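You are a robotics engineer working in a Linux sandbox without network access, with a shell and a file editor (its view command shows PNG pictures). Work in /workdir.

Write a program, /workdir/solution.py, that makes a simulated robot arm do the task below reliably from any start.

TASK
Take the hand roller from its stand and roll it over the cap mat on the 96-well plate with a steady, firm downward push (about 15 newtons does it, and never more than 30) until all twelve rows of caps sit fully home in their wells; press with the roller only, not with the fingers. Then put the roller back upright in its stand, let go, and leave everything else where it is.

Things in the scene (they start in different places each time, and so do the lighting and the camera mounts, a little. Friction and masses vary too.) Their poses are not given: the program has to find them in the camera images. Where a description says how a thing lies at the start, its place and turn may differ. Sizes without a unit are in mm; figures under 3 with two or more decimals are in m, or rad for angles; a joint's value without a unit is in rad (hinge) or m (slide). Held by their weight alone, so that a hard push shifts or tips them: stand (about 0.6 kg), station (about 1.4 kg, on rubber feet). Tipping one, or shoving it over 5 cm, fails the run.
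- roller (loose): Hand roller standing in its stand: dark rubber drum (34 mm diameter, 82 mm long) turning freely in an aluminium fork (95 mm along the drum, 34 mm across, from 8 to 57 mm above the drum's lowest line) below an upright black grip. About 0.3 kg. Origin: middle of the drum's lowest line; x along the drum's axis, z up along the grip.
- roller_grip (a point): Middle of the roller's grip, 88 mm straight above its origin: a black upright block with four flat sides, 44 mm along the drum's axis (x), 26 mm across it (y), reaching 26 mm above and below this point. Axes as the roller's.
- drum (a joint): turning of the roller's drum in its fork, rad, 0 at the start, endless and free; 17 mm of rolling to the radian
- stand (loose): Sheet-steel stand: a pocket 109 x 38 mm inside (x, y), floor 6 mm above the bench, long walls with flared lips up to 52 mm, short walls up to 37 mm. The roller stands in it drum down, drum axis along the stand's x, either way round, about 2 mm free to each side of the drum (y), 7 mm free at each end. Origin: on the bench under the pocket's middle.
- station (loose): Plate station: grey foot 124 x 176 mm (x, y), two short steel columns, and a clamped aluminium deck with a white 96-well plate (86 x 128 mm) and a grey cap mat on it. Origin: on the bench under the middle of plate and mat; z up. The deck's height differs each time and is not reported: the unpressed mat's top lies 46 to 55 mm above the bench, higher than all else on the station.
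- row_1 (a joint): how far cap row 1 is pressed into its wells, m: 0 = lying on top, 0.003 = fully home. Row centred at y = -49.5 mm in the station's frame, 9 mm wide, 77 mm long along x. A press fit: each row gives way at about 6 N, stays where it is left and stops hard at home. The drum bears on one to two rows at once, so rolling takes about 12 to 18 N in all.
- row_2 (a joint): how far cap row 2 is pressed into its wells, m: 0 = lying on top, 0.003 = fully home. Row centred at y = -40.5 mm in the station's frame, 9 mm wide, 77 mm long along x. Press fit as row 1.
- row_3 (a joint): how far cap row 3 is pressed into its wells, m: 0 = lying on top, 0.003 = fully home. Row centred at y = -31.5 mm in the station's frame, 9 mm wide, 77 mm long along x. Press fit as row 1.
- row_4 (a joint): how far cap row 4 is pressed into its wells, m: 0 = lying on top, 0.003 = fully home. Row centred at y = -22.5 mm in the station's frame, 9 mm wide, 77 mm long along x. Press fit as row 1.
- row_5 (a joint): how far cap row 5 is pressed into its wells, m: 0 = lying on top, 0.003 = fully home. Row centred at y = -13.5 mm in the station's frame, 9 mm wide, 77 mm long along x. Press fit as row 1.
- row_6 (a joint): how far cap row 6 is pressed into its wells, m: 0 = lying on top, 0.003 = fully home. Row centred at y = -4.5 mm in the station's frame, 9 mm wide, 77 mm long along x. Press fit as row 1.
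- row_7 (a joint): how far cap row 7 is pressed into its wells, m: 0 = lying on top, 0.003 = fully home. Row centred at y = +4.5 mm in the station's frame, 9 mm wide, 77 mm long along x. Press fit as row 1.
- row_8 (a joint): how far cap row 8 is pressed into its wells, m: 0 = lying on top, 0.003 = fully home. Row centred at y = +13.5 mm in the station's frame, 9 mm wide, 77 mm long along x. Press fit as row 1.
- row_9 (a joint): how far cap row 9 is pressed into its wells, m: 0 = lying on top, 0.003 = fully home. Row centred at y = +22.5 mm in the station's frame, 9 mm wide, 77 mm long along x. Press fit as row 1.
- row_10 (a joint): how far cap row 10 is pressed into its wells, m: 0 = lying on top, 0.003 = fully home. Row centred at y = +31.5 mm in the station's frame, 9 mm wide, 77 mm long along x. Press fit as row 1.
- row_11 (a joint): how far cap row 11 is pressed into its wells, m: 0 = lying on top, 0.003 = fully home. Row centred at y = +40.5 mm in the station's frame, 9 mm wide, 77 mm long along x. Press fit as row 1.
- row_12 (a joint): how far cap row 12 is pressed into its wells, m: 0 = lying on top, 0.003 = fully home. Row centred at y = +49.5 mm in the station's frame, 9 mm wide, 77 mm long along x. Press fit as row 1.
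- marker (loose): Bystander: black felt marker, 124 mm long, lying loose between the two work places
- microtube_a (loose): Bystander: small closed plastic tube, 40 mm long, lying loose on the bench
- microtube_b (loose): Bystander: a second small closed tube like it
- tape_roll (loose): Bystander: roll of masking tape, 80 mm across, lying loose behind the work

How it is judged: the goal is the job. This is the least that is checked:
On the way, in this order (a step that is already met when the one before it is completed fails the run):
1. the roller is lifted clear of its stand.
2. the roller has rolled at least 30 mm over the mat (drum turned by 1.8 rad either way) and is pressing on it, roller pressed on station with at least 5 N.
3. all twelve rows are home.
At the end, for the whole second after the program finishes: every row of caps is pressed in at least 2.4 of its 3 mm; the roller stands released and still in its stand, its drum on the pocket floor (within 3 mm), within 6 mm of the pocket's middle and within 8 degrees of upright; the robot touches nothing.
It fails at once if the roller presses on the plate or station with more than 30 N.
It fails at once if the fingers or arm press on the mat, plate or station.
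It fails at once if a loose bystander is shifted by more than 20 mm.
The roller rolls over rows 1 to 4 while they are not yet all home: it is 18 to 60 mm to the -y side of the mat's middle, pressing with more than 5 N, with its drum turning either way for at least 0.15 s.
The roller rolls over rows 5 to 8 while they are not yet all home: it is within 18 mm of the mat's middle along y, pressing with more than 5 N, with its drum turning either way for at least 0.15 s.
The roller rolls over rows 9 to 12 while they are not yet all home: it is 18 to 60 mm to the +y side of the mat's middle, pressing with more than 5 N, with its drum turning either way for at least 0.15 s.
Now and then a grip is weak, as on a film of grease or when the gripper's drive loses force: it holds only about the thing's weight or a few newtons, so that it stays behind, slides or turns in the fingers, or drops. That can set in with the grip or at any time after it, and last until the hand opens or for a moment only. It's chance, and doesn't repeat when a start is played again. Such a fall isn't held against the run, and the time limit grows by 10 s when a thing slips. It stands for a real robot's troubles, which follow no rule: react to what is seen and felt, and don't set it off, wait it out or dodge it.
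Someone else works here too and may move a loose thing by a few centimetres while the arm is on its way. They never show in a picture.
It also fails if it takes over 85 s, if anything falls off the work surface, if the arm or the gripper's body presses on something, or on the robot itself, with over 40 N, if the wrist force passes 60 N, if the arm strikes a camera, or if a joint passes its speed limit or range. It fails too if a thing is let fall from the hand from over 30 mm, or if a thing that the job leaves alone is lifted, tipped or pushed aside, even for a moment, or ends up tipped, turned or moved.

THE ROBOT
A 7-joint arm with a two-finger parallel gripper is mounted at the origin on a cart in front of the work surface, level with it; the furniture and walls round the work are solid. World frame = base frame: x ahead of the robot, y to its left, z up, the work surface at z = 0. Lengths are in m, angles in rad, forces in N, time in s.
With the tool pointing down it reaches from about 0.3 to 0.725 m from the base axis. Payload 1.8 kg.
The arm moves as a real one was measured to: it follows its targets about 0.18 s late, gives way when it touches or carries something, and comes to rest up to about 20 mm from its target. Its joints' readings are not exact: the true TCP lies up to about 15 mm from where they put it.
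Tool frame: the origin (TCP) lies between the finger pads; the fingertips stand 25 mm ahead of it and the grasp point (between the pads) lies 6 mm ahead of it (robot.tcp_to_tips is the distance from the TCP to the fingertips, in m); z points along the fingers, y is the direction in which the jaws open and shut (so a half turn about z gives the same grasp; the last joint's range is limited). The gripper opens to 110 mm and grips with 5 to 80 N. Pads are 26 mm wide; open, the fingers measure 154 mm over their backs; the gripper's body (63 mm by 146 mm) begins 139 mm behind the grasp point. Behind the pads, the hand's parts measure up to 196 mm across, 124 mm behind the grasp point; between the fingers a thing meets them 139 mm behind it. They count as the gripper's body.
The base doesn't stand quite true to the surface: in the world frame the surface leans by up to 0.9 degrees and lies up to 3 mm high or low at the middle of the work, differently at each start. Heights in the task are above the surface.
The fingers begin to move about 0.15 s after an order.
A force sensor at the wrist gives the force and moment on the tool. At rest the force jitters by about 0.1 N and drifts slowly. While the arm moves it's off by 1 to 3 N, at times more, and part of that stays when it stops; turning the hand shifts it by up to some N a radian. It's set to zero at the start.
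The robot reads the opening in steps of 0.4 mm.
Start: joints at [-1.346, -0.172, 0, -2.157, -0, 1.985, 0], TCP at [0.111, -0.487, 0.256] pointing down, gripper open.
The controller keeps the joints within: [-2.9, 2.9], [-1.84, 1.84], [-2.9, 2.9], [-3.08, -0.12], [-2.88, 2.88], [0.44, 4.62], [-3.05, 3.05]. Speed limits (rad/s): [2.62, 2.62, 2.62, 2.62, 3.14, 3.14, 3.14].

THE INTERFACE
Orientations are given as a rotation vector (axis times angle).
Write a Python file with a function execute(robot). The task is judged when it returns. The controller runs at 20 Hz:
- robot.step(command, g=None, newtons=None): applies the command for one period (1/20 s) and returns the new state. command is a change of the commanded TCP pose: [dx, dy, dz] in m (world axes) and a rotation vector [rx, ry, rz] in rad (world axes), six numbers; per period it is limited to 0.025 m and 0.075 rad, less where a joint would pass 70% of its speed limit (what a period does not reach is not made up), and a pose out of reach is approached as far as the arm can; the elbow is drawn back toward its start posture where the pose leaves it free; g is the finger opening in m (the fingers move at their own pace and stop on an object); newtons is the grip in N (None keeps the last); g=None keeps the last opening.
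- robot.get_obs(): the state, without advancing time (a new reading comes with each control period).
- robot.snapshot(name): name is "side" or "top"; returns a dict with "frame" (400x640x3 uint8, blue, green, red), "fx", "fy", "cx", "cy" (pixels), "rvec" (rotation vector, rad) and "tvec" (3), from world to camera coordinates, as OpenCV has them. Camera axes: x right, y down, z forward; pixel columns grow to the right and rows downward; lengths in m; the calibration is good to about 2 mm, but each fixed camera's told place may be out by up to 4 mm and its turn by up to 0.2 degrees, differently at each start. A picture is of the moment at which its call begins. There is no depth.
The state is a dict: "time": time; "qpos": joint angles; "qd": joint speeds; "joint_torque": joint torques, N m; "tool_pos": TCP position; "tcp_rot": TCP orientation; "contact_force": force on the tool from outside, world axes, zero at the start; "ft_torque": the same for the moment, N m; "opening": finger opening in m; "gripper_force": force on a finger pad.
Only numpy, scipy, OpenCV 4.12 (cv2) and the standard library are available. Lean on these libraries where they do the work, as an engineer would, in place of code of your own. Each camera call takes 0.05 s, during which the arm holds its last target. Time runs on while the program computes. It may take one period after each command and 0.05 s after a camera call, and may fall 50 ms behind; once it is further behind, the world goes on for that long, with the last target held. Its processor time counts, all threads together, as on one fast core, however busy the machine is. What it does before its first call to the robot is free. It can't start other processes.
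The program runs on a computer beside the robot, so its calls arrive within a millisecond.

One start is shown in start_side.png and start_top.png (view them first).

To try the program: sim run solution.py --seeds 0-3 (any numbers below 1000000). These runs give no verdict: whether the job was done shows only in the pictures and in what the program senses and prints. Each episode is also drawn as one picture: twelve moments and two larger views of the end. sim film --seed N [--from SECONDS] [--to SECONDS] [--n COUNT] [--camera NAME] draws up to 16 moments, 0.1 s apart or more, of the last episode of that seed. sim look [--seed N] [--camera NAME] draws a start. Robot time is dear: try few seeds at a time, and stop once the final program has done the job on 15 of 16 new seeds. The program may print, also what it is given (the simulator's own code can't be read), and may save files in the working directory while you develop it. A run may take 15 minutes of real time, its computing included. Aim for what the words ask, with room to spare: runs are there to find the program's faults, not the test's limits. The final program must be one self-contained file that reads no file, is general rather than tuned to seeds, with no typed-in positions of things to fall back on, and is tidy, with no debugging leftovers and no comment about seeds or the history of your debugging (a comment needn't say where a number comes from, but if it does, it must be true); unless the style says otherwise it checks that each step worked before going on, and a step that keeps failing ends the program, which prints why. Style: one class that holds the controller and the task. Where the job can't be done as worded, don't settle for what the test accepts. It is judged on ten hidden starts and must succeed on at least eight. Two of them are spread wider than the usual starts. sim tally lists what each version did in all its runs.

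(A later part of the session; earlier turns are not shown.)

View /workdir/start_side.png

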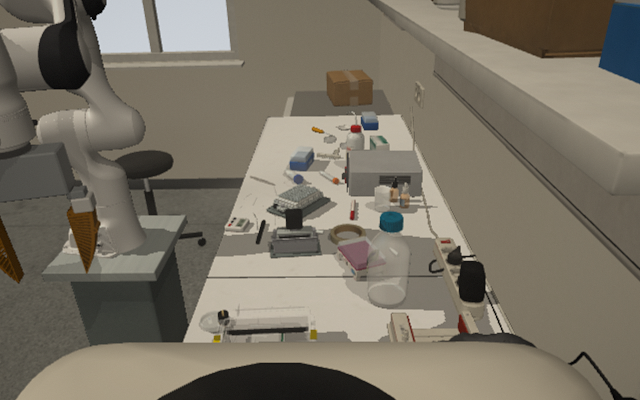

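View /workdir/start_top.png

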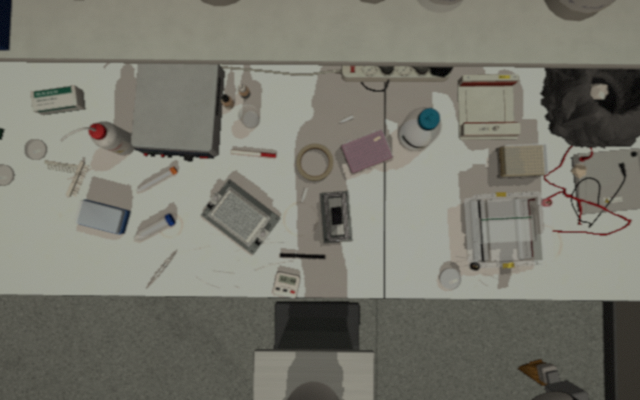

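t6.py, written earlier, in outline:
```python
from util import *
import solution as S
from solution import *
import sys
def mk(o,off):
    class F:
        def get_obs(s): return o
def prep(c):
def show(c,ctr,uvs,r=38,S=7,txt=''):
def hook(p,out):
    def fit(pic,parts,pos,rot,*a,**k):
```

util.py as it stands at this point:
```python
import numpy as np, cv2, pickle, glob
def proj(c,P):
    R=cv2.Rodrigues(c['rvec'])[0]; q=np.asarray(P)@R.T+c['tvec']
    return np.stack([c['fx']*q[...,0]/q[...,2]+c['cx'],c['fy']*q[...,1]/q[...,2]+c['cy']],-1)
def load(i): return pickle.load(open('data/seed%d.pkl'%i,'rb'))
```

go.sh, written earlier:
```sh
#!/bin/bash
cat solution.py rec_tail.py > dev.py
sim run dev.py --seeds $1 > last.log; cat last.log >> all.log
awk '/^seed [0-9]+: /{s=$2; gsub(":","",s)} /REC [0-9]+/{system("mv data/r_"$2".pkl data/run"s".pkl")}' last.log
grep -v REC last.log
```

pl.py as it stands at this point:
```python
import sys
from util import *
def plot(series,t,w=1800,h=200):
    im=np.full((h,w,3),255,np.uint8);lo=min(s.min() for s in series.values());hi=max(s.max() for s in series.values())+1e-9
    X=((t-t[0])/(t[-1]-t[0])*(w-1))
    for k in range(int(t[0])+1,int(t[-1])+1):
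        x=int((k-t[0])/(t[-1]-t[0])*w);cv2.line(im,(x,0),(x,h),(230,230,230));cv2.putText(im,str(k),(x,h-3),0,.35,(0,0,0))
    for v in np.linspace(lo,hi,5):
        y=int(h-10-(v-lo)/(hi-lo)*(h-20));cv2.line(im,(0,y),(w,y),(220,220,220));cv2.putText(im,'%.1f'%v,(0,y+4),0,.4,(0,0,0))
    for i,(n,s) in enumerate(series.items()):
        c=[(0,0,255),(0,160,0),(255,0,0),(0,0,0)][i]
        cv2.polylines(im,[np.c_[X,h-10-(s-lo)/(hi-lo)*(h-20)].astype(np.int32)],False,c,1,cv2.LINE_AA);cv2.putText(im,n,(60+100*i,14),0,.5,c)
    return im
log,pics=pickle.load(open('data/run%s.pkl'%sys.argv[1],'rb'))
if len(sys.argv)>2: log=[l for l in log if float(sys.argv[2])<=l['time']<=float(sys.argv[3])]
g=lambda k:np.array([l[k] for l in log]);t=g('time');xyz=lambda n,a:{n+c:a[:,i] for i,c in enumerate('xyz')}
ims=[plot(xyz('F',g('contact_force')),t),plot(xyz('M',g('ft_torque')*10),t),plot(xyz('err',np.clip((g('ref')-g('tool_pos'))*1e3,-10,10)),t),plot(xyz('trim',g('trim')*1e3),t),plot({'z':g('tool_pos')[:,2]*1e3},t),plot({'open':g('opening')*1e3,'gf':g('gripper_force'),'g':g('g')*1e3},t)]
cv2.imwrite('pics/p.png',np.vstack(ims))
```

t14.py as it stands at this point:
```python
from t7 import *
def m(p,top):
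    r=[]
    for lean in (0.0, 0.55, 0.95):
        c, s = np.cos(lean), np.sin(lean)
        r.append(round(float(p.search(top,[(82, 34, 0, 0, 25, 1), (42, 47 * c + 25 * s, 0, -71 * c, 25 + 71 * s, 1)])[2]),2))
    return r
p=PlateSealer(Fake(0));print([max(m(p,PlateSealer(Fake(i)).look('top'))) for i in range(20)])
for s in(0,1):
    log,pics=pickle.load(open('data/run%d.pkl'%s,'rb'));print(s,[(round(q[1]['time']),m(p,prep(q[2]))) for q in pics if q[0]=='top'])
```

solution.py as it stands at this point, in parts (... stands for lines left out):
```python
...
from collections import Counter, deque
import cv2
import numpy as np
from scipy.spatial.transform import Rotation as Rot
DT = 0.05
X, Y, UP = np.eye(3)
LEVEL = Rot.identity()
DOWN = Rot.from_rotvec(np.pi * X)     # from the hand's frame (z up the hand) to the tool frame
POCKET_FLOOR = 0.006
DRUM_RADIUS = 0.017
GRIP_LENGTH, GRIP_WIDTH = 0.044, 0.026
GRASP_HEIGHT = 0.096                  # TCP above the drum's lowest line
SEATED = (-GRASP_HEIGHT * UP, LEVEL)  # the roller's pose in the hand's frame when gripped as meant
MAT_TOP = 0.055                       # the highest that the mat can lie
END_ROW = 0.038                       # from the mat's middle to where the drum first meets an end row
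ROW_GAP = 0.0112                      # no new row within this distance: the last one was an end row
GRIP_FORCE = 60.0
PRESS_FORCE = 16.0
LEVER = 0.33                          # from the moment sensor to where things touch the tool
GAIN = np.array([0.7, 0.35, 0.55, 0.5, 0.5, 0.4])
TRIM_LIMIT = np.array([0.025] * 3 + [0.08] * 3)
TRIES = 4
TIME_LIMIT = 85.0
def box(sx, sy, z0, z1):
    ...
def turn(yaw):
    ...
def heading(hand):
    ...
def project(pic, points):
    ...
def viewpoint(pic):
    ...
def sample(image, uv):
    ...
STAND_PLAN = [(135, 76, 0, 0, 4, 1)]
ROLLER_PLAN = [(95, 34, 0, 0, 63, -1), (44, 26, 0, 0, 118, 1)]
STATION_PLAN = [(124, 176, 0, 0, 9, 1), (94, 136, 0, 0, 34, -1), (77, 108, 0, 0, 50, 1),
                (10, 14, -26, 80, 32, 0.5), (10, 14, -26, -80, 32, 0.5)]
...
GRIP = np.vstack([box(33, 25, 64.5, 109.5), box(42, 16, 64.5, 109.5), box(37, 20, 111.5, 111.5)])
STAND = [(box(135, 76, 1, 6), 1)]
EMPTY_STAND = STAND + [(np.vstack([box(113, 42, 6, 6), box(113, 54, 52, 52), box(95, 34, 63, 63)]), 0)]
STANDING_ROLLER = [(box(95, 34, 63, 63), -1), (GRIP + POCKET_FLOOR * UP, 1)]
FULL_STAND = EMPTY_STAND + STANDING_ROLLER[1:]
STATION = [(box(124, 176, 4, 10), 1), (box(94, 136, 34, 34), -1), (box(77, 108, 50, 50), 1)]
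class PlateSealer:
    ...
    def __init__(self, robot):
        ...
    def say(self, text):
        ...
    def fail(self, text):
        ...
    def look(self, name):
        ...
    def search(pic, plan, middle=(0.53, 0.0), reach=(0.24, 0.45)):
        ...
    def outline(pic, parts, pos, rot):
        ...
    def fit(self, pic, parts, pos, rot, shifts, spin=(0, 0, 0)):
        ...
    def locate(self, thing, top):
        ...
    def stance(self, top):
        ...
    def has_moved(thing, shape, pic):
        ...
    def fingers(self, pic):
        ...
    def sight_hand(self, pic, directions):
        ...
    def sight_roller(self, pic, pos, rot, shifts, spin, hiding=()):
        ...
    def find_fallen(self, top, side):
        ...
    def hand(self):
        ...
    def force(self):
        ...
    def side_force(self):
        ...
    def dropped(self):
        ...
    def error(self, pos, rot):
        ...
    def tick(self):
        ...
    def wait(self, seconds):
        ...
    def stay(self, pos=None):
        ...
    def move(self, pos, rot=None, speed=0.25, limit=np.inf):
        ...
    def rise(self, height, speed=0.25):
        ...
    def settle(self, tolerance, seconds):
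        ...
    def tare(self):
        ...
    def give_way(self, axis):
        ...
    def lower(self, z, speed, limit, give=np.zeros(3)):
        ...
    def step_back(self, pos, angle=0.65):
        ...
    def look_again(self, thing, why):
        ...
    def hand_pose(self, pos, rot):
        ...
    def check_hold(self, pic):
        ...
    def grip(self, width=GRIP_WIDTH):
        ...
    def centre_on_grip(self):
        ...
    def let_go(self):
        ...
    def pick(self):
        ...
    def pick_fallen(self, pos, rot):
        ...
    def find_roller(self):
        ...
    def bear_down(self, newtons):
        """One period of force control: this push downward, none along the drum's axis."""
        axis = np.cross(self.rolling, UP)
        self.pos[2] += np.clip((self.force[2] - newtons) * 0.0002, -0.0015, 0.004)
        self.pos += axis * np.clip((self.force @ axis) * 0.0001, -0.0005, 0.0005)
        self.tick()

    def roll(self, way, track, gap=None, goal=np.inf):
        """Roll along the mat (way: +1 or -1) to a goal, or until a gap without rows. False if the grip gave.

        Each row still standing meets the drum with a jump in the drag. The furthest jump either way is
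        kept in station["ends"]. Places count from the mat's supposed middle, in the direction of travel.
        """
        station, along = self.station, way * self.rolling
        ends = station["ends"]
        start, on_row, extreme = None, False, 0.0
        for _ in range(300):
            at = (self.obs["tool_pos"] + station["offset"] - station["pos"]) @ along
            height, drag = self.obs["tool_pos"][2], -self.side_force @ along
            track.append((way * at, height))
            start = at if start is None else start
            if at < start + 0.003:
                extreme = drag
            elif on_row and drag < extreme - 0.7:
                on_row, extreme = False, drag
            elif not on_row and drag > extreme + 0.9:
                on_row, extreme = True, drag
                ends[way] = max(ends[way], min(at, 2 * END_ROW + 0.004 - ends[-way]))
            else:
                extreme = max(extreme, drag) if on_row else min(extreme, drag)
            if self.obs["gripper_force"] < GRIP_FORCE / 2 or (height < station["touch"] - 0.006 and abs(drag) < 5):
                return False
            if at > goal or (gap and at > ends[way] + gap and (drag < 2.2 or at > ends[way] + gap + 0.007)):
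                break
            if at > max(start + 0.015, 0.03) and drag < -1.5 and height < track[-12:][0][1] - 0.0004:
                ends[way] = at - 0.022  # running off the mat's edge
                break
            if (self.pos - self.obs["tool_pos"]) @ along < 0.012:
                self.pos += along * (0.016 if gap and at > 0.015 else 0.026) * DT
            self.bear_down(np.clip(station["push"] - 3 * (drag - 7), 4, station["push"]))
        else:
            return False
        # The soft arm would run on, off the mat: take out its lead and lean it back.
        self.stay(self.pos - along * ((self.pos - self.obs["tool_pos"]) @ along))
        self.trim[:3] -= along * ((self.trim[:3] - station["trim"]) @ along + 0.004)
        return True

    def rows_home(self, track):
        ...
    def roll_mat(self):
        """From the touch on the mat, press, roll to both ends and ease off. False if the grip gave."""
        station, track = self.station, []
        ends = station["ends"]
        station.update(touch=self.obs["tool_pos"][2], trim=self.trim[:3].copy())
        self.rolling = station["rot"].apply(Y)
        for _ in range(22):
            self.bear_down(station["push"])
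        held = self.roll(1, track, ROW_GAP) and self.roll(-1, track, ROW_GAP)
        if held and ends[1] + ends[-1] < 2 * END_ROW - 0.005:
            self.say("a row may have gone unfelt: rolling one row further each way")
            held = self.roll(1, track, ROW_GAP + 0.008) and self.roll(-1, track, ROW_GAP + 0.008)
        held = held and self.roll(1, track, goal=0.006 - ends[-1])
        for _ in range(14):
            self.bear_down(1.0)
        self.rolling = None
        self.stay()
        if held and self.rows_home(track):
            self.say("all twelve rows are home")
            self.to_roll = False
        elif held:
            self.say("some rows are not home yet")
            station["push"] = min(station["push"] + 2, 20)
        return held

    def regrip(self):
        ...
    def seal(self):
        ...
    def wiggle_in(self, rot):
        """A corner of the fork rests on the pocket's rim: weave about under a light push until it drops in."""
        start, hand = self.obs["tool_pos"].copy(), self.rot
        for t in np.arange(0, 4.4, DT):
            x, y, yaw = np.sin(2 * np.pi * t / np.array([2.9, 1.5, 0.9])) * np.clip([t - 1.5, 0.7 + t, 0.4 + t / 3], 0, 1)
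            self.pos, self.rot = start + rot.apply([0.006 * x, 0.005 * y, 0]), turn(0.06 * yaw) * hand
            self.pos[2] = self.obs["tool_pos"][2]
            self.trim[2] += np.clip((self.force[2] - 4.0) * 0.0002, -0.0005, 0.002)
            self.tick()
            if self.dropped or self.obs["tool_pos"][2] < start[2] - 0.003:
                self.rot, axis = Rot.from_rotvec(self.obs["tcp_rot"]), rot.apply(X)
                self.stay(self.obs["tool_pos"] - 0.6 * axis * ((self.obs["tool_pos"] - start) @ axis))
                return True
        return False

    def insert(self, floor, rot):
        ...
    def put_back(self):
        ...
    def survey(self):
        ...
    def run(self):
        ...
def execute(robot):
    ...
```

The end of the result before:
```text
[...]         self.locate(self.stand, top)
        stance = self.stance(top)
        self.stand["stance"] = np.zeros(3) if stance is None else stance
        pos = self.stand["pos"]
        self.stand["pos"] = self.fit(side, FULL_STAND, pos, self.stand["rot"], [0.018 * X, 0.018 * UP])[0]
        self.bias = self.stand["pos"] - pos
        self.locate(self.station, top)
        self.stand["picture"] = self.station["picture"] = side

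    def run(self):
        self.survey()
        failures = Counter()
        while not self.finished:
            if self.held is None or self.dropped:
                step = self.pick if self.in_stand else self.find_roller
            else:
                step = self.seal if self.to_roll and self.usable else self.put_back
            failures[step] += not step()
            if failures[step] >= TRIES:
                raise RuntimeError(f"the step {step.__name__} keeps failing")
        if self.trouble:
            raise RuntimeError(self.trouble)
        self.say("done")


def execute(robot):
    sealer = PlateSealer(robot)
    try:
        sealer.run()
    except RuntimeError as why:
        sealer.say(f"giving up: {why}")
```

```bash
cd /workdir; python3 - <<'E'
s=open('solution.py').read()
def rep(a,b):
    global s
    assert s.count(a)==1,(s.count(a),a);s=s.replace(a,b)
rep('''            x, y, yaw = np.sin(2 * np.pi * t / np.array([2.9, 1.5, 0.9])) * np.clip([t - 1.5, 0.7 + t, 0.4 + t / 3], 0, 1)
''','''            growth = np.clip([t - 1.5, 0.7 + t, 0.4 + t / 3], 0, 1)
            x, y, yaw = growth * np.sin(2 * np.pi * t / np.array([2.9, 1.5, 0.9]))
''')
rep("(0.016 if gap and at > 0.015 else 0.026)","(0.013 if gap and at > 0.018 else 0.026)")
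rep("for _ in range(300):","for _ in range(360):")
open('solution.py','w').write(s)
E
wc -l solution.py; grep -n "    def " solution.py | awk '{print $3}' | cut -d'(' -f1 | sort | uniq -d; sim run solution.py --seeds 100-107 | tee f1.log | grep -v printed
```

```text
817 solution.py
seed 100: ran (37.61 s, 0.31 s of it while the program computed)
  peaks (forces smoothed over 0.04 s; joint_speed as a share of its limit): {'wrist_N': 14.81, 'joint_speed': 0.32}
    [ 11.0 s] roller lifted
    [ 24.9 s] all twelve rows are home
    [ 36.2 s] the roller is back in its stand, -1 mm along it and -6 mm across
    [ 36.2 s] done
seed 101: ran (39.52 s, 0.32 s of it while the program computed)
  peaks (forces smoothed over 0.04 s; joint_speed as a share of its limit): {'wrist_N': 16.39, 'joint_speed': 0.26}
    [ 10.1 s] roller lifted
    [ 26.3 s] all twelve rows are home
    [ 38.1 s] the roller is back in its stand, -0 mm along it and -1 mm across
    [ 38.1 s] done
seed 102: stopped at 85.00 s: out of time (85.0 s, 0.29 s of it while the program computed)
  peaks (forces smoothed over 0.04 s; joint_speed as a share of its limit): {'wrist_N': 21.28, 'joint_speed': 0.31}; upsets: ['station was moved 26 mm at 12.4 s']
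    [ 10.9 s] roller lifted
    [ 13.5 s] the station has been moved
    [ 26.3 s] a row may have gone unfelt: rolling one row further each way
    [ 36.7 s] some rows are not home yet
    [ 44.0 s] a row may have gone unfelt: rolling one row further each way
    [ 54.2 s] some rows are not home yet
    [ 62.1 s] a row may have gone unfelt: rolling one row further each way
    [ 75.2 s] all twelve rows are home
seed 103: ran (41.92 s, 0.32 s of it while the program computed)
  peaks (forces smoothed over 0.04 s; joint_speed as a share of its limit): {'wrist_N': 16.12, 'joint_speed': 0.25}; upsets: ['station was moved 18 mm at 11.7 s']
    [ 10.9 s] roller lifted
    [ 12.8 s] the station has been moved
    [ 29.3 s] all twelve rows are home
    [ 40.5 s] the roller is back in its stand, +0 mm along it and -2 mm across
    [ 40.5 s] done
seed 104: ran (38.62 s, 0.32 s of it while the program computed)
  peaks (forces smoothed over 0.04 s; joint_speed as a share of its limit): {'wrist_N': 14.8, 'joint_speed': 0.3}
    [ 11.0 s] roller lifted
    [ 25.3 s] all twelve rows are home
    [ 37.2 s] the roller is back in its stand, +1 mm along it and +3 mm across
    [ 37.2 s] done
seed 105: ran (43.9 s, 0.3 s of it while the program computed)
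  peaks (forces smoothed over 0.04 s; joint_speed as a share of its limit): {'wrist_N': 16.61, 'joint_speed': 0.25}; upsets: ['station was moved 29 mm at 11.7 s']
    [ 10.4 s] roller lifted
    [ 12.8 s] the station has been moved
    [ 28.9 s] all twelve rows are home
    [ 42.5 s] the roller is back in its stand, +1 mm along it and +0 mm across
    [ 42.5 s] done
seed 106: ran (37.05 s, 0.25 s of it while the program computed)
  peaks (forces smoothed over 0.04 s; joint_speed as a share of its limit): {'wrist_N': 14.87, 'joint_speed': 0.22}
    [  9.7 s] roller lifted
    [ 24.5 s] all twelve rows are home
    [ 35.6 s] the roller is back in its stand, +0 mm along it and +3 mm across
    [ 35.6 s] done
seed 107: ran (38.85 s, 0.3 s of it while the program computed)
  peaks (forces smoothed over 0.04 s; joint_speed as a share of its limit): {'wrist_N': 16.21, 'joint_speed': 0.29}
    [ 10.6 s] roller lifted
    [ 25.4 s] all twelve rows are home
    [ 37.5 s] the roller is back in its stand, -1 mm along it and +2 mm across
    [ 37.5 s] done
seed 100 drawn, picture: /workdir/pics/film_65_100.png
seed 101 drawn, picture: /workdir/pics/film_65_101.png
seed 102 drawn, picture: /workdir/pics/film_65_102.png
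seed 103 drawn, picture: /workdir/pics/film_65_103.png
seed 104 drawn, picture: /workdir/pics/film_65_104.png
seed 105 drawn, picture: /workdir/pics/film_65_105.png
seed 106 drawn, picture: /workdir/pics/film_65_106.png
seed 107 drawn, picture: /workdir/pics/film_65_107.png
8 run
```

```bash
cd /workdir; cat > stop.py <<'E'

_rm = PlateSealer.roll_mat
def _rm2(self):
    _rm(self); raise RuntimeError('dev stop')
PlateSealer.roll_mat = _rm2
E
./go.sh 102 stop.py; cat > t16.py <<'E'
import sys
from t6 import *
exec(open('pl.py').read().split('log,pics=')[0])
rows=[]
for s in sys.argv[1].split(','):
    log,pics=pickle.load(open('data/run%s.pkl'%s,'rb'));p,R=pics[-1][4]['station']
    L=[l for l in log if 'roll' in l['st']];g=lambda k:np.array([l[k] for l in L]);t=g('time')
    q=R.inv().apply(g('tool_pos')-p)*1e3;M=R.inv().apply(g('ft_torque')-g('zero')[:,3:])[:,0]/.33
    im=np.full((400,1800,3),255,np.uint8)
    for k in range(-70,71,10):cv2.line(im,(900+12*k,0),(900+12*k,400),(220,220,220));cv2.putText(im,str(k),(900+12*k,395),0,.4,0)
    for k in range(-6,7):cv2.line(im,(0,200+30*k),(1800,200+30*k),(220,220,220))
    for v,c in((M*30,(0,0,255)),((q[:,2]-np.median(q[:,2]))*30,(255,0,0))):
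        P=np.c_[900+12*q[:,1],200-v].astype(np.int32);cv2.polylines(im,[P],False,c,1,cv2.LINE_AA)
        if c[2]:[cv2.circle(im,tuple(map(int,x)),2,c,-1) for x in P]
    rows.append(im)
cv2.imwrite('pics/p.png',np.vstack(rows))
E
python3 t16.py 102,20,23,25
```

View /workdir/pics/p.png

```text
seed 102: ran (31.35 s, 0.3 s of it while the program computed)
  peaks (forces smoothed over 0.04 s; joint_speed as a share of its limit): {'wrist_N': 16.21, 'joint_speed': 0.31}; upsets: ['station was moved 26 mm at 12.4 s']
    [  0.0 s]   . locate: [467.2 269.7   0. ] 0.052
    [  0.0 s]   . locate: [467.3 269.7   0. ] 0.053
    [  0.0 s]   . locate: [ 409.5 -218.3   -9.3] -0.186
    [ 10.9 s]   . check_hold: True [-0.6 -0.  -1.8] tilt 0.00 off [ -9.3   2.2 -11.6] sc 0.76
    [ 10.9 s] roller lifted
    [ 13.6 s] the station has been moved
    [ 15.5 s]   . locate: [ 385.4 -210.4   -9.3] -0.190
    [ 17.5 s]   . check_hold: True [ 2.5 -0.  -1.6] tilt 0.00 off [-3.3  0.9 -4.9] sc 0.77
    [ 23.1 s]   . roll: 1 True at 40.2 ends [28.1 18. ] depth 2.6
    [ 28.4 s]   . roll: -1 True at -60.6 ends [28.1 48.9] depth 3.4
    [ 29.4 s]   . roll: 1 True at -42.3 ends [28.1 48.9] depth 3.2
    [ 30.1 s] all twelve rows are home
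    [ 30.1 s] giving up: dev stop
1 run
```

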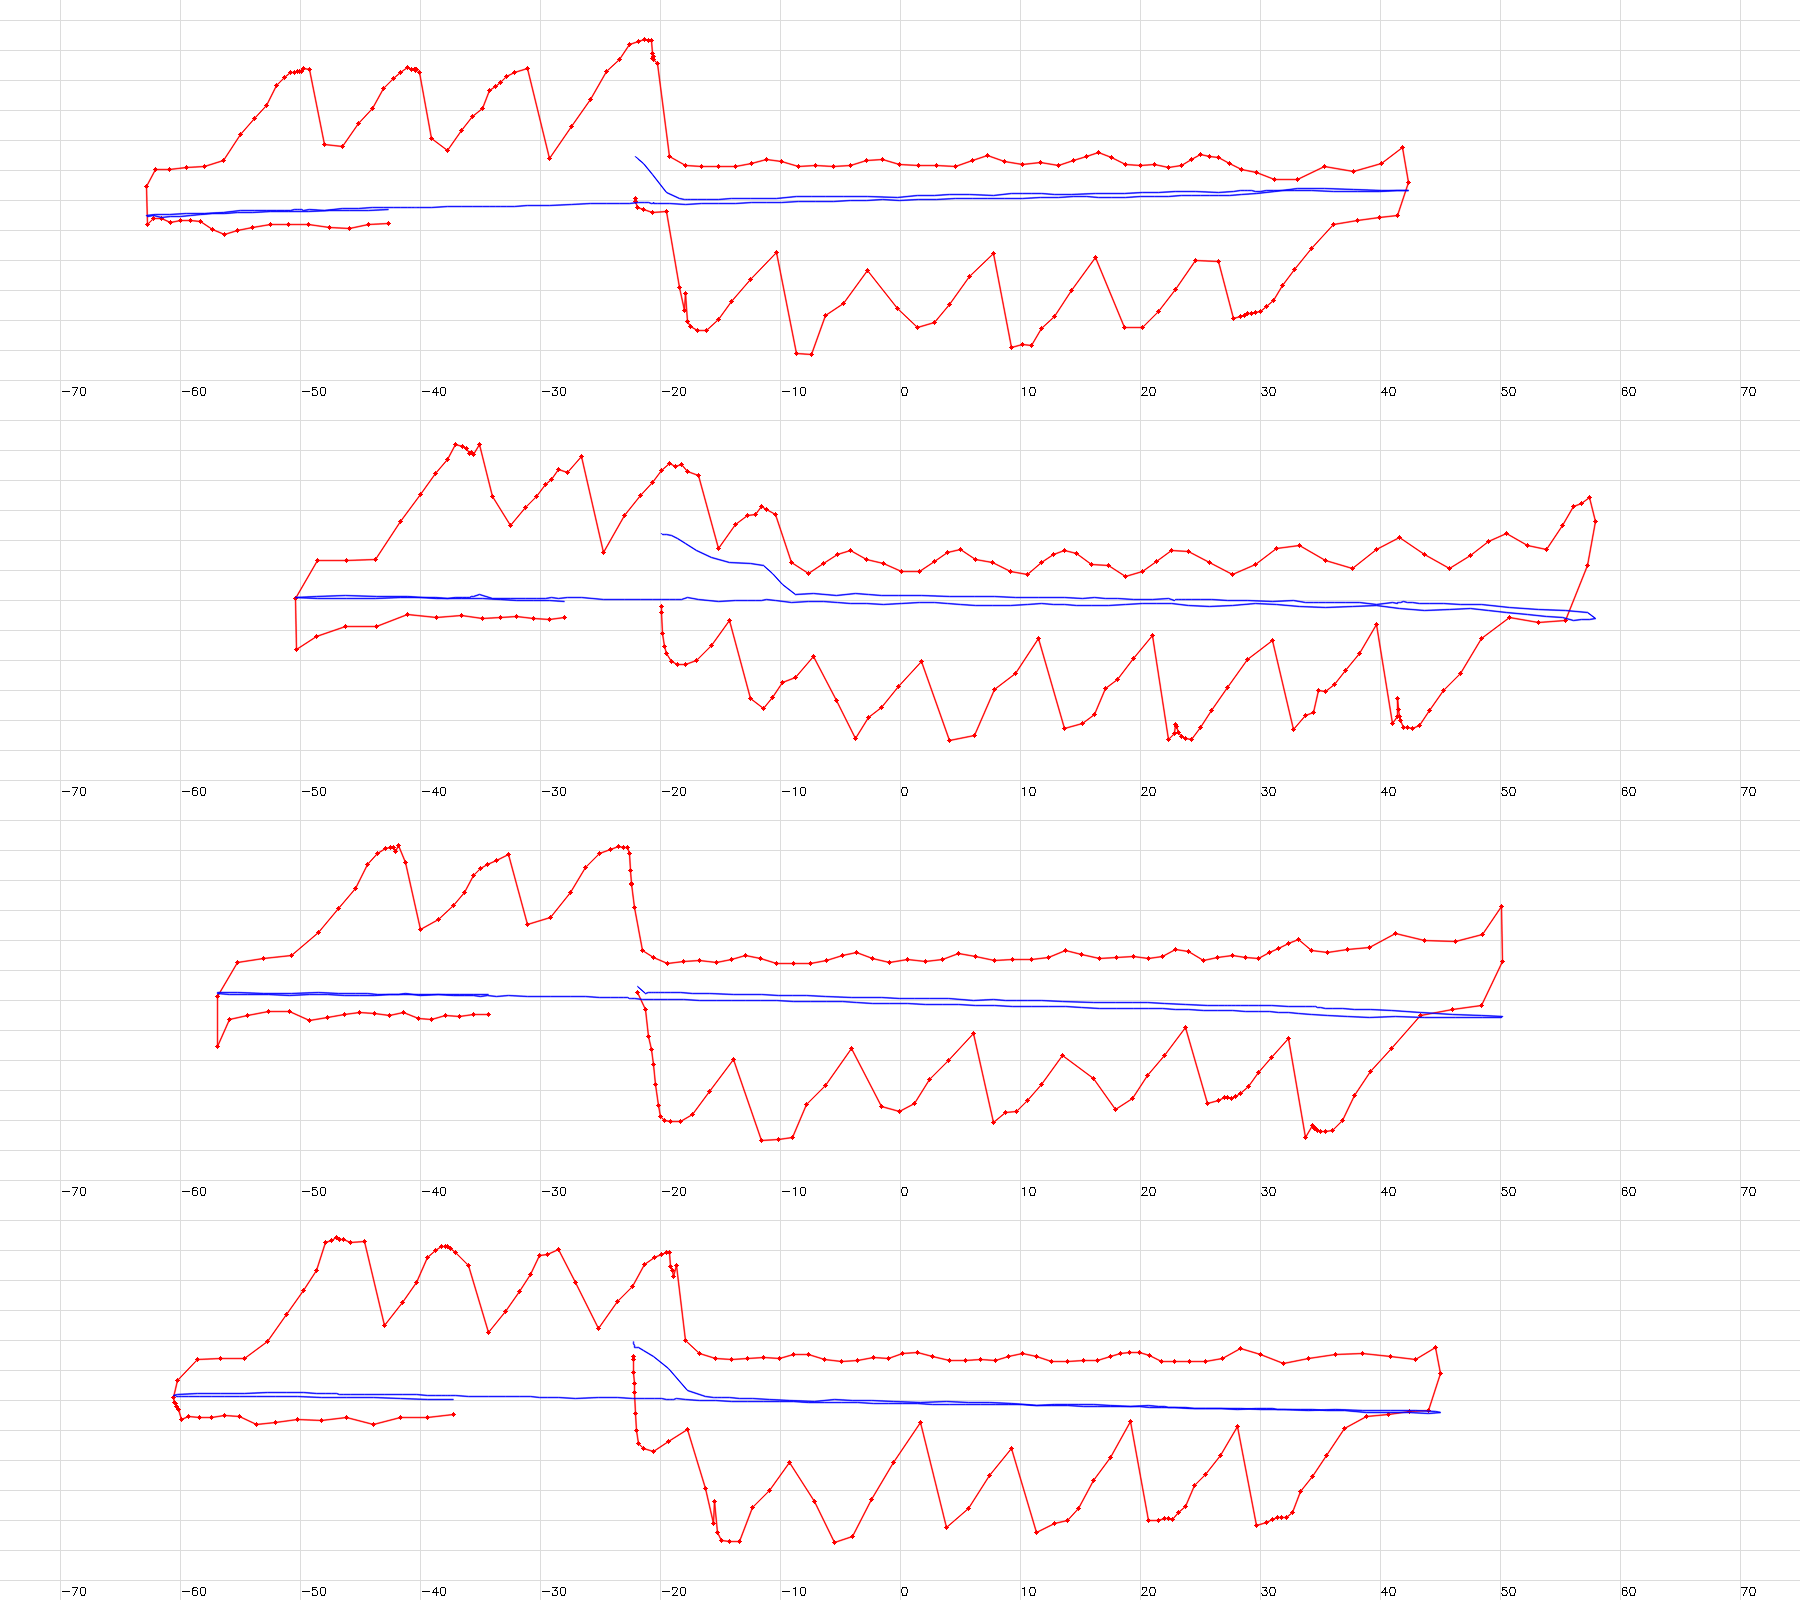

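```bash
cd /workdir; python3 - <<'E'
s=open('solution.py').read()
def rep(a,b):
    global s
    assert s.count(a)==1,(s.count(a),a);s=s.replace(a,b)
a=s.index("    def roll(self");b=s.index("            if self.obs[\"gripper_force\"] < GRIP_FORCE / 2 or (height")
s=s[:a]+'''    def roll(self, way, track, goal=np.inf):
        """Roll along the mat (way: +1 or -1) to its end, or to a nearer goal. False if the grip gave.

        Each row still standing meets the drum with a jump in the drag. The furthest jump either way is
        kept in station["ends"]. Places count from the mat's supposed middle, in the direction of travel.
        """
        station, along = self.station, way * self.rolling
        ends = station["ends"]
        felt, last_row = [], -np.inf
        for _ in range(360):
            at = (self.obs["tool_pos"] + station["offset"] - station["pos"]) @ along
            height, drag = self.obs["tool_pos"][2], -self.side_force @ along
            track.append((way * at, height))
            felt.append((at, drag))
            start = felt[0][0]
            before = [past for place, past in felt if place > max(at - 0.0045, start + 0.002, last_row + 0.003)]
            if before and drag > min(before) + 1.3:
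                last_row = at
                ends[way] = max(ends[way], min(at, 2 * END_ROW + 0.004 - ends[-way]))
'''+s[b:]
rep("if at > goal or (gap and at > ends[way] + gap and (drag < 2.2 or at > ends[way] + gap + 0.007)):","if at > min(goal, ends[way] + ROW_GAP + (0.005 if drag > 2.2 else 0.0)):")
rep("(0.013 if gap and at > 0.018 else 0.026)","(0.013 if at > ends[way] - 0.005 else 0.026)")
a=s.index("        held = self.roll(1, track, ROW_GAP) and");b=s.index("        held = held and self.roll(1, track, goal")
s=s[:a]+'''        held = self.roll(1, track)
        if held:
            ends[-1] = max(ends[-1], 2 * END_ROW - 0.012 - ends[1])
            held = self.roll(-1, track)
        missing = 2 * END_ROW - ends[1] - ends[-1]
        if held and missing > 0.005:
            self.say("a row has gone unfelt: rolling further each way")
            ends.update({way: end + missing / 2 for way, end in ends.items()})
            held = self.roll(1, track) and self.roll(-1, track)
'''+s[b:]
open('solution.py','w').write(s)
E
python3 - <<'E'
from util import *
for s in [102]+list(range(20,28))+[5,6,7,8,9,10,11]:
    log,pics=pickle.load(open('data/run%d.pkl'%s,'rb'));p,R=pics[-1][4]['station']
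    L=[l for l in log if 'roll' in l['st']];g=lambda k:np.array([l[k] for l in L])
    y=R.inv().apply(g('tool_pos')-p)[:,1];M=R.inv().apply(g('ft_torque')-g('zero')[:,3:])[:,0]/.33
    i=y.argmax()-1;j=i+y[i:].argmin()-1;out=[]
    for way,sl in((1,slice(0,i)),(-1,slice(i,j))):
        felt=[];last=-9;T=[]
        for at,drag in zip(way*y[sl],-way*M[sl]):
            felt.append((at,drag));before=[d for q,d in felt if q>max(at-.0045,felt[0][0]+.002,last+.003)]
            if before and drag>min(before)+1.3: last=at;T.append(round(at*1e3,1).item())
        out.append(T)
    print(s,*out,'span',round(out[0][-1]+out[1][-1],1))
E
```

```text
102 [-18.4, -8.6, 1.5, 9.3, 18.7, 27.8] [20.2, 31.0, 40.0, 49.2] span 77.0
20 [-12.5, -5.3, 4.2, 13.7, 22.3, 32.8, 41.0] [10.3, 16.8, 26.6, 35.0] span 76.0
21 [-19.9, -9.8, -2.1, 6.7, 16.5, 25.6] [30.6, 42.3, 50.8] span 76.4
22 [-17.5, -9.4, -0.5, 8.8, 18.2, 27.0, 36.0] [21.2, 31.6, 39.4] span 75.4
23 [-11.5, -1.5, 7.8, 18.0, 25.7, 33.8] [22.1, 32.7, 41.2] span 75.0
24 [-27.1, -17.6, -9.1, 0.6, 10.0, 17.7, 28.2] [25.9, 39.0, 48.1] span 76.3
25 [-16.2, -7.1, 3.9, 11.4, 20.7, 29.7] [18.7, 27.0, 36.0, 44.6] span 74.3
26 [-9.0, 1.0, 10.7, 19.1, 27.4] [11.1, 23.3, 30.2, 39.1, 49.2] span 76.6
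27 [-7.3, 2.3, 9.9, 19.7, 28.3, 37.5] [12.3, 22.1, 29.6, 38.1] span 75.6
5 [-5.9, 3.0, 12.6, 19.7, 30.7, 38.4] [10.1, 19.1, 28.1, 37.5] span 75.9
6 [-12.8, -4.4, 5.0, 14.2, 23.9, 32.7] [15.7, 26.1, 34.3, 44.1] span 76.8
7 [-16.4, -7.9, 0.2, 9.7, 18.7, 27.4, 37.2] [20.2, 30.2, 38.4] span 75.6
8 [-24.0, -13.0, -6.3, 4.4, 13.2, 21.6, 30.2] [26.3, 37.9, 46.6] span 76.8
9 [-23.1, -15.9, -4.6, 13.4, 21.5, 30.3] [23.2, 37.4, 47.7] span 78.0
10 [-22.2, -13.1, -2.8, 5.0, 15.4, 23.8, 32.0] [24.6, 35.5, 44.9] span 76.9
11 [-19.6, -9.9, -2.2, 8.5, 16.6, 26.1, 34.6] [17.8, 22.7, 41.2] span 75.8
```

```bash
cd /workdir; sed -i 's/drag > min(before) + 1.3/drag > min(before) + 0.85/; s/2 \* END_ROW - 0.012 - ends\[1\])/2 * END_ROW - ROW_PITCH - ends[1])/; s/^ROW_GAP = /ROW_PITCH = 0.009\nROW_GAP = /' solution.py
python3 - <<'E'
from util import *
for s in [102]+list(range(20,28))+[0,1,2,3,5,6,7,8,9,10,11]:
    log,pics=pickle.load(open('data/run%d.pkl'%s,'rb'));p,R=pics[-1][4]['station']
    L=[l for l in log if 'roll' in l['st']];g=lambda k:np.array([l[k] for l in L])
    y=R.inv().apply(g('tool_pos')-p)[:,1];M=R.inv().apply(g('ft_torque')-g('zero')[:,3:])[:,0]/.33
    i=y.argmax()-1;j=i+y[i:].argmin()-1;out=[]
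    for way,sl in((1,slice(0,i)),(-1,slice(i,j))):
        felt=[];last=-9;T=[]
        for at,drag in zip(way*y[sl],-way*M[sl]):
            felt.append((at,drag));before=[d for q,d in felt if q>max(at-.0045,felt[0][0]+.002,last+.003)]
            if before and drag>min(before)+.85: last=at;T.append(round(at*1e3))
        out.append(T)
    print(s,*out,'span',round(out[0][-1]+out[1][-1],1))
E
sim run solution.py --seeds 200-207 | tee f2.log | grep -vE "printed|drawn"
```

```text
102 [-18, -9, 0, 9, 19, 28] [20, 31, 40, 49] span 77
20 [-12, -5, 4, 14, 22, 33, 41] [-42, 10, 17, 27, 34] span 75
21 [-20, -10, -2, 7, 16, 26] [31, 42, 50] span 76
22 [-18, -9, 0, 9, 18, 27, 36] [17, 22, 32, 39] span 75
23 [-12, -2, 8, 18, 26, 34] [22, 33, 41] span 75
24 [-27, -18, -9, 1, 10, 18, 28] [25, 29, 39, 48] span 76
25 [-16, -7, 4, 11, 21, 30] [19, 27, 36, 45] span 75
26 [-9, 1, 11, 19, 27] [11, 23, 30, 39, 49] span 76
27 [-7, 2, 10, 20, 28, 38] [12, 22, 30, 38] span 76
0 [-5, 6, 14, 23, 32] [16, 27, 35, 45] span 77
1 [-25, -16, -8, 2, 12, 21, 30] [33, 37, 47] span 77
2 [-16, -7, 4, 11, 20, 30] [18, 28, 36, 46] span 76
3 [-15, -6, 4, 12, 20, 30, 39] [20, 28, 37] span 76
5 [-6, 1, 13, 19, 31, 38] [9, 19, 28, 38] span 76
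6 [-13, -4, 5, 14, 24, 31] [13, 24, 34, 44] span 75
7 [-16, -8, 0, 10, 19, 27, 37] [17, 21, 30, 38] span 75
8 [-24, -13, -6, 4, 13, 22, 30] [26, 38, 47] span 77
9 [-23, -16, -5, 4, 13, 22, 30] [22, 27, 37, 46] span 76
10 [-22, -13, -3, 5, 15, 22, 32] [25, 36, 45] span 77
11 [-20, -10, -2, 8, 17, 26, 35] [18, 23, 32, 41] span 76
seed 200: ran (37.92 s, 0.32 s of it while the program computed)
  peaks (forces smoothed over 0.04 s; joint_speed as a share of its limit): {'wrist_N': 16.29, 'joint_speed': 0.28}
    [ 10.3 s] roller lifted
    [ 25.1 s] all twelve rows are home
    [ 36.5 s] the roller is back in its stand, +1 mm along it and -3 mm across
    [ 36.5 s] done
seed 201: ran (38.46 s, 0.31 s of it while the program computed)
  peaks (forces smoothed over 0.04 s; joint_speed as a share of its limit): {'wrist_N': 16.19, 'joint_speed': 0.31}
    [ 11.1 s] roller lifted
    [ 25.5 s] all twelve rows are home
    [ 37.1 s] the roller is back in its stand, +1 mm along it and -0 mm across
    [ 37.1 s] done
seed 202: ran (39.63 s, 0.33 s of it while the program computed)
  peaks (forces smoothed over 0.04 s; joint_speed as a share of its limit): {'wrist_N': 13.87, 'joint_speed': 0.27}
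    [ 10.7 s] roller lifted
    [ 26.3 s] all twelve rows are home
    [ 38.2 s] the roller is back in its stand, +1 mm along it and -0 mm across
    [ 38.2 s] done
seed 203: ran (42.07 s, 0.32 s of it while the program computed)
  peaks (forces smoothed over 0.04 s; joint_speed as a share of its limit): {'wrist_N': 15.09, 'joint_speed': 0.3}; upsets: ['station was moved 23 mm at 12.1 s']
    [ 11.0 s] roller lifted
    [ 12.9 s] the station has been moved
    [ 29.3 s] all twelve rows are home
    [ 40.7 s] the roller is back in its stand, -0 mm along it and +2 mm across
    [ 40.7 s] done
seed 204: ran (37.74 s, 0.29 s of it while the program computed)
  peaks (forces smoothed over 0.04 s; joint_speed as a share of its limit): {'wrist_N': 16.77, 'joint_speed': 0.29}
    [ 10.1 s] roller lifted
    [ 24.9 s] all twelve rows are home
    [ 36.3 s] the roller is back in its stand, +0 mm along it and -2 mm across
    [ 36.3 s] done
seed 205: ran (40.63 s, 0.33 s of it while the program computed)
  peaks (forces smoothed over 0.04 s; joint_speed as a share of its limit): {'wrist_N': 17.1, 'joint_speed': 0.23}; upsets: ['station was moved 21 mm at 2.0 s']
    [ 10.2 s] roller lifted
    [ 12.1 s] the station has been moved
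    [ 28.0 s] all twelve rows are home
    [ 39.2 s] the roller is back in its stand, +0 mm along it and +1 mm across
    [ 39.2 s] done
seed 206: ran (43.33 s, 0.33 s of it while the program computed)
  peaks (forces smoothed over 0.04 s; joint_speed as a share of its limit): {'wrist_N': 15.27, 'joint_speed': 0.3}; upsets: ['station was moved 22 mm at 12.4 s']
    [ 10.7 s] roller lifted
    [ 13.2 s] the station has been moved
    [ 30.0 s] all twelve rows are home
    [ 41.9 s] the roller is back in its stand, +0 mm along it and -3 mm across
    [ 41.9 s] done
seed 207: ran (79.69 s, 0.29 s of it while the program computed)
  peaks (forces smoothed over 0.04 s; joint_speed as a share of its limit): {'wrist_N': 17.31, 'joint_speed': 0.28}; upsets: ['station was moved 16 mm at 46.7 s']
    [ 11.3 s] the roller slid in the fingers: it goes back to be gripped anew
    [ 28.5 s] the roller slid in the fingers: it goes back to be gripped anew
    [ 45.5 s] roller lifted
    [ 47.9 s] the station has been moved
    [ 53.8 s] the grip is weak: gripping anew
    [ 66.1 s] all twelve rows are home
    [ 78.3 s] the roller is back in its stand, -0 mm along it and +0 mm across
    [ 78.3 s] done
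8 run
```

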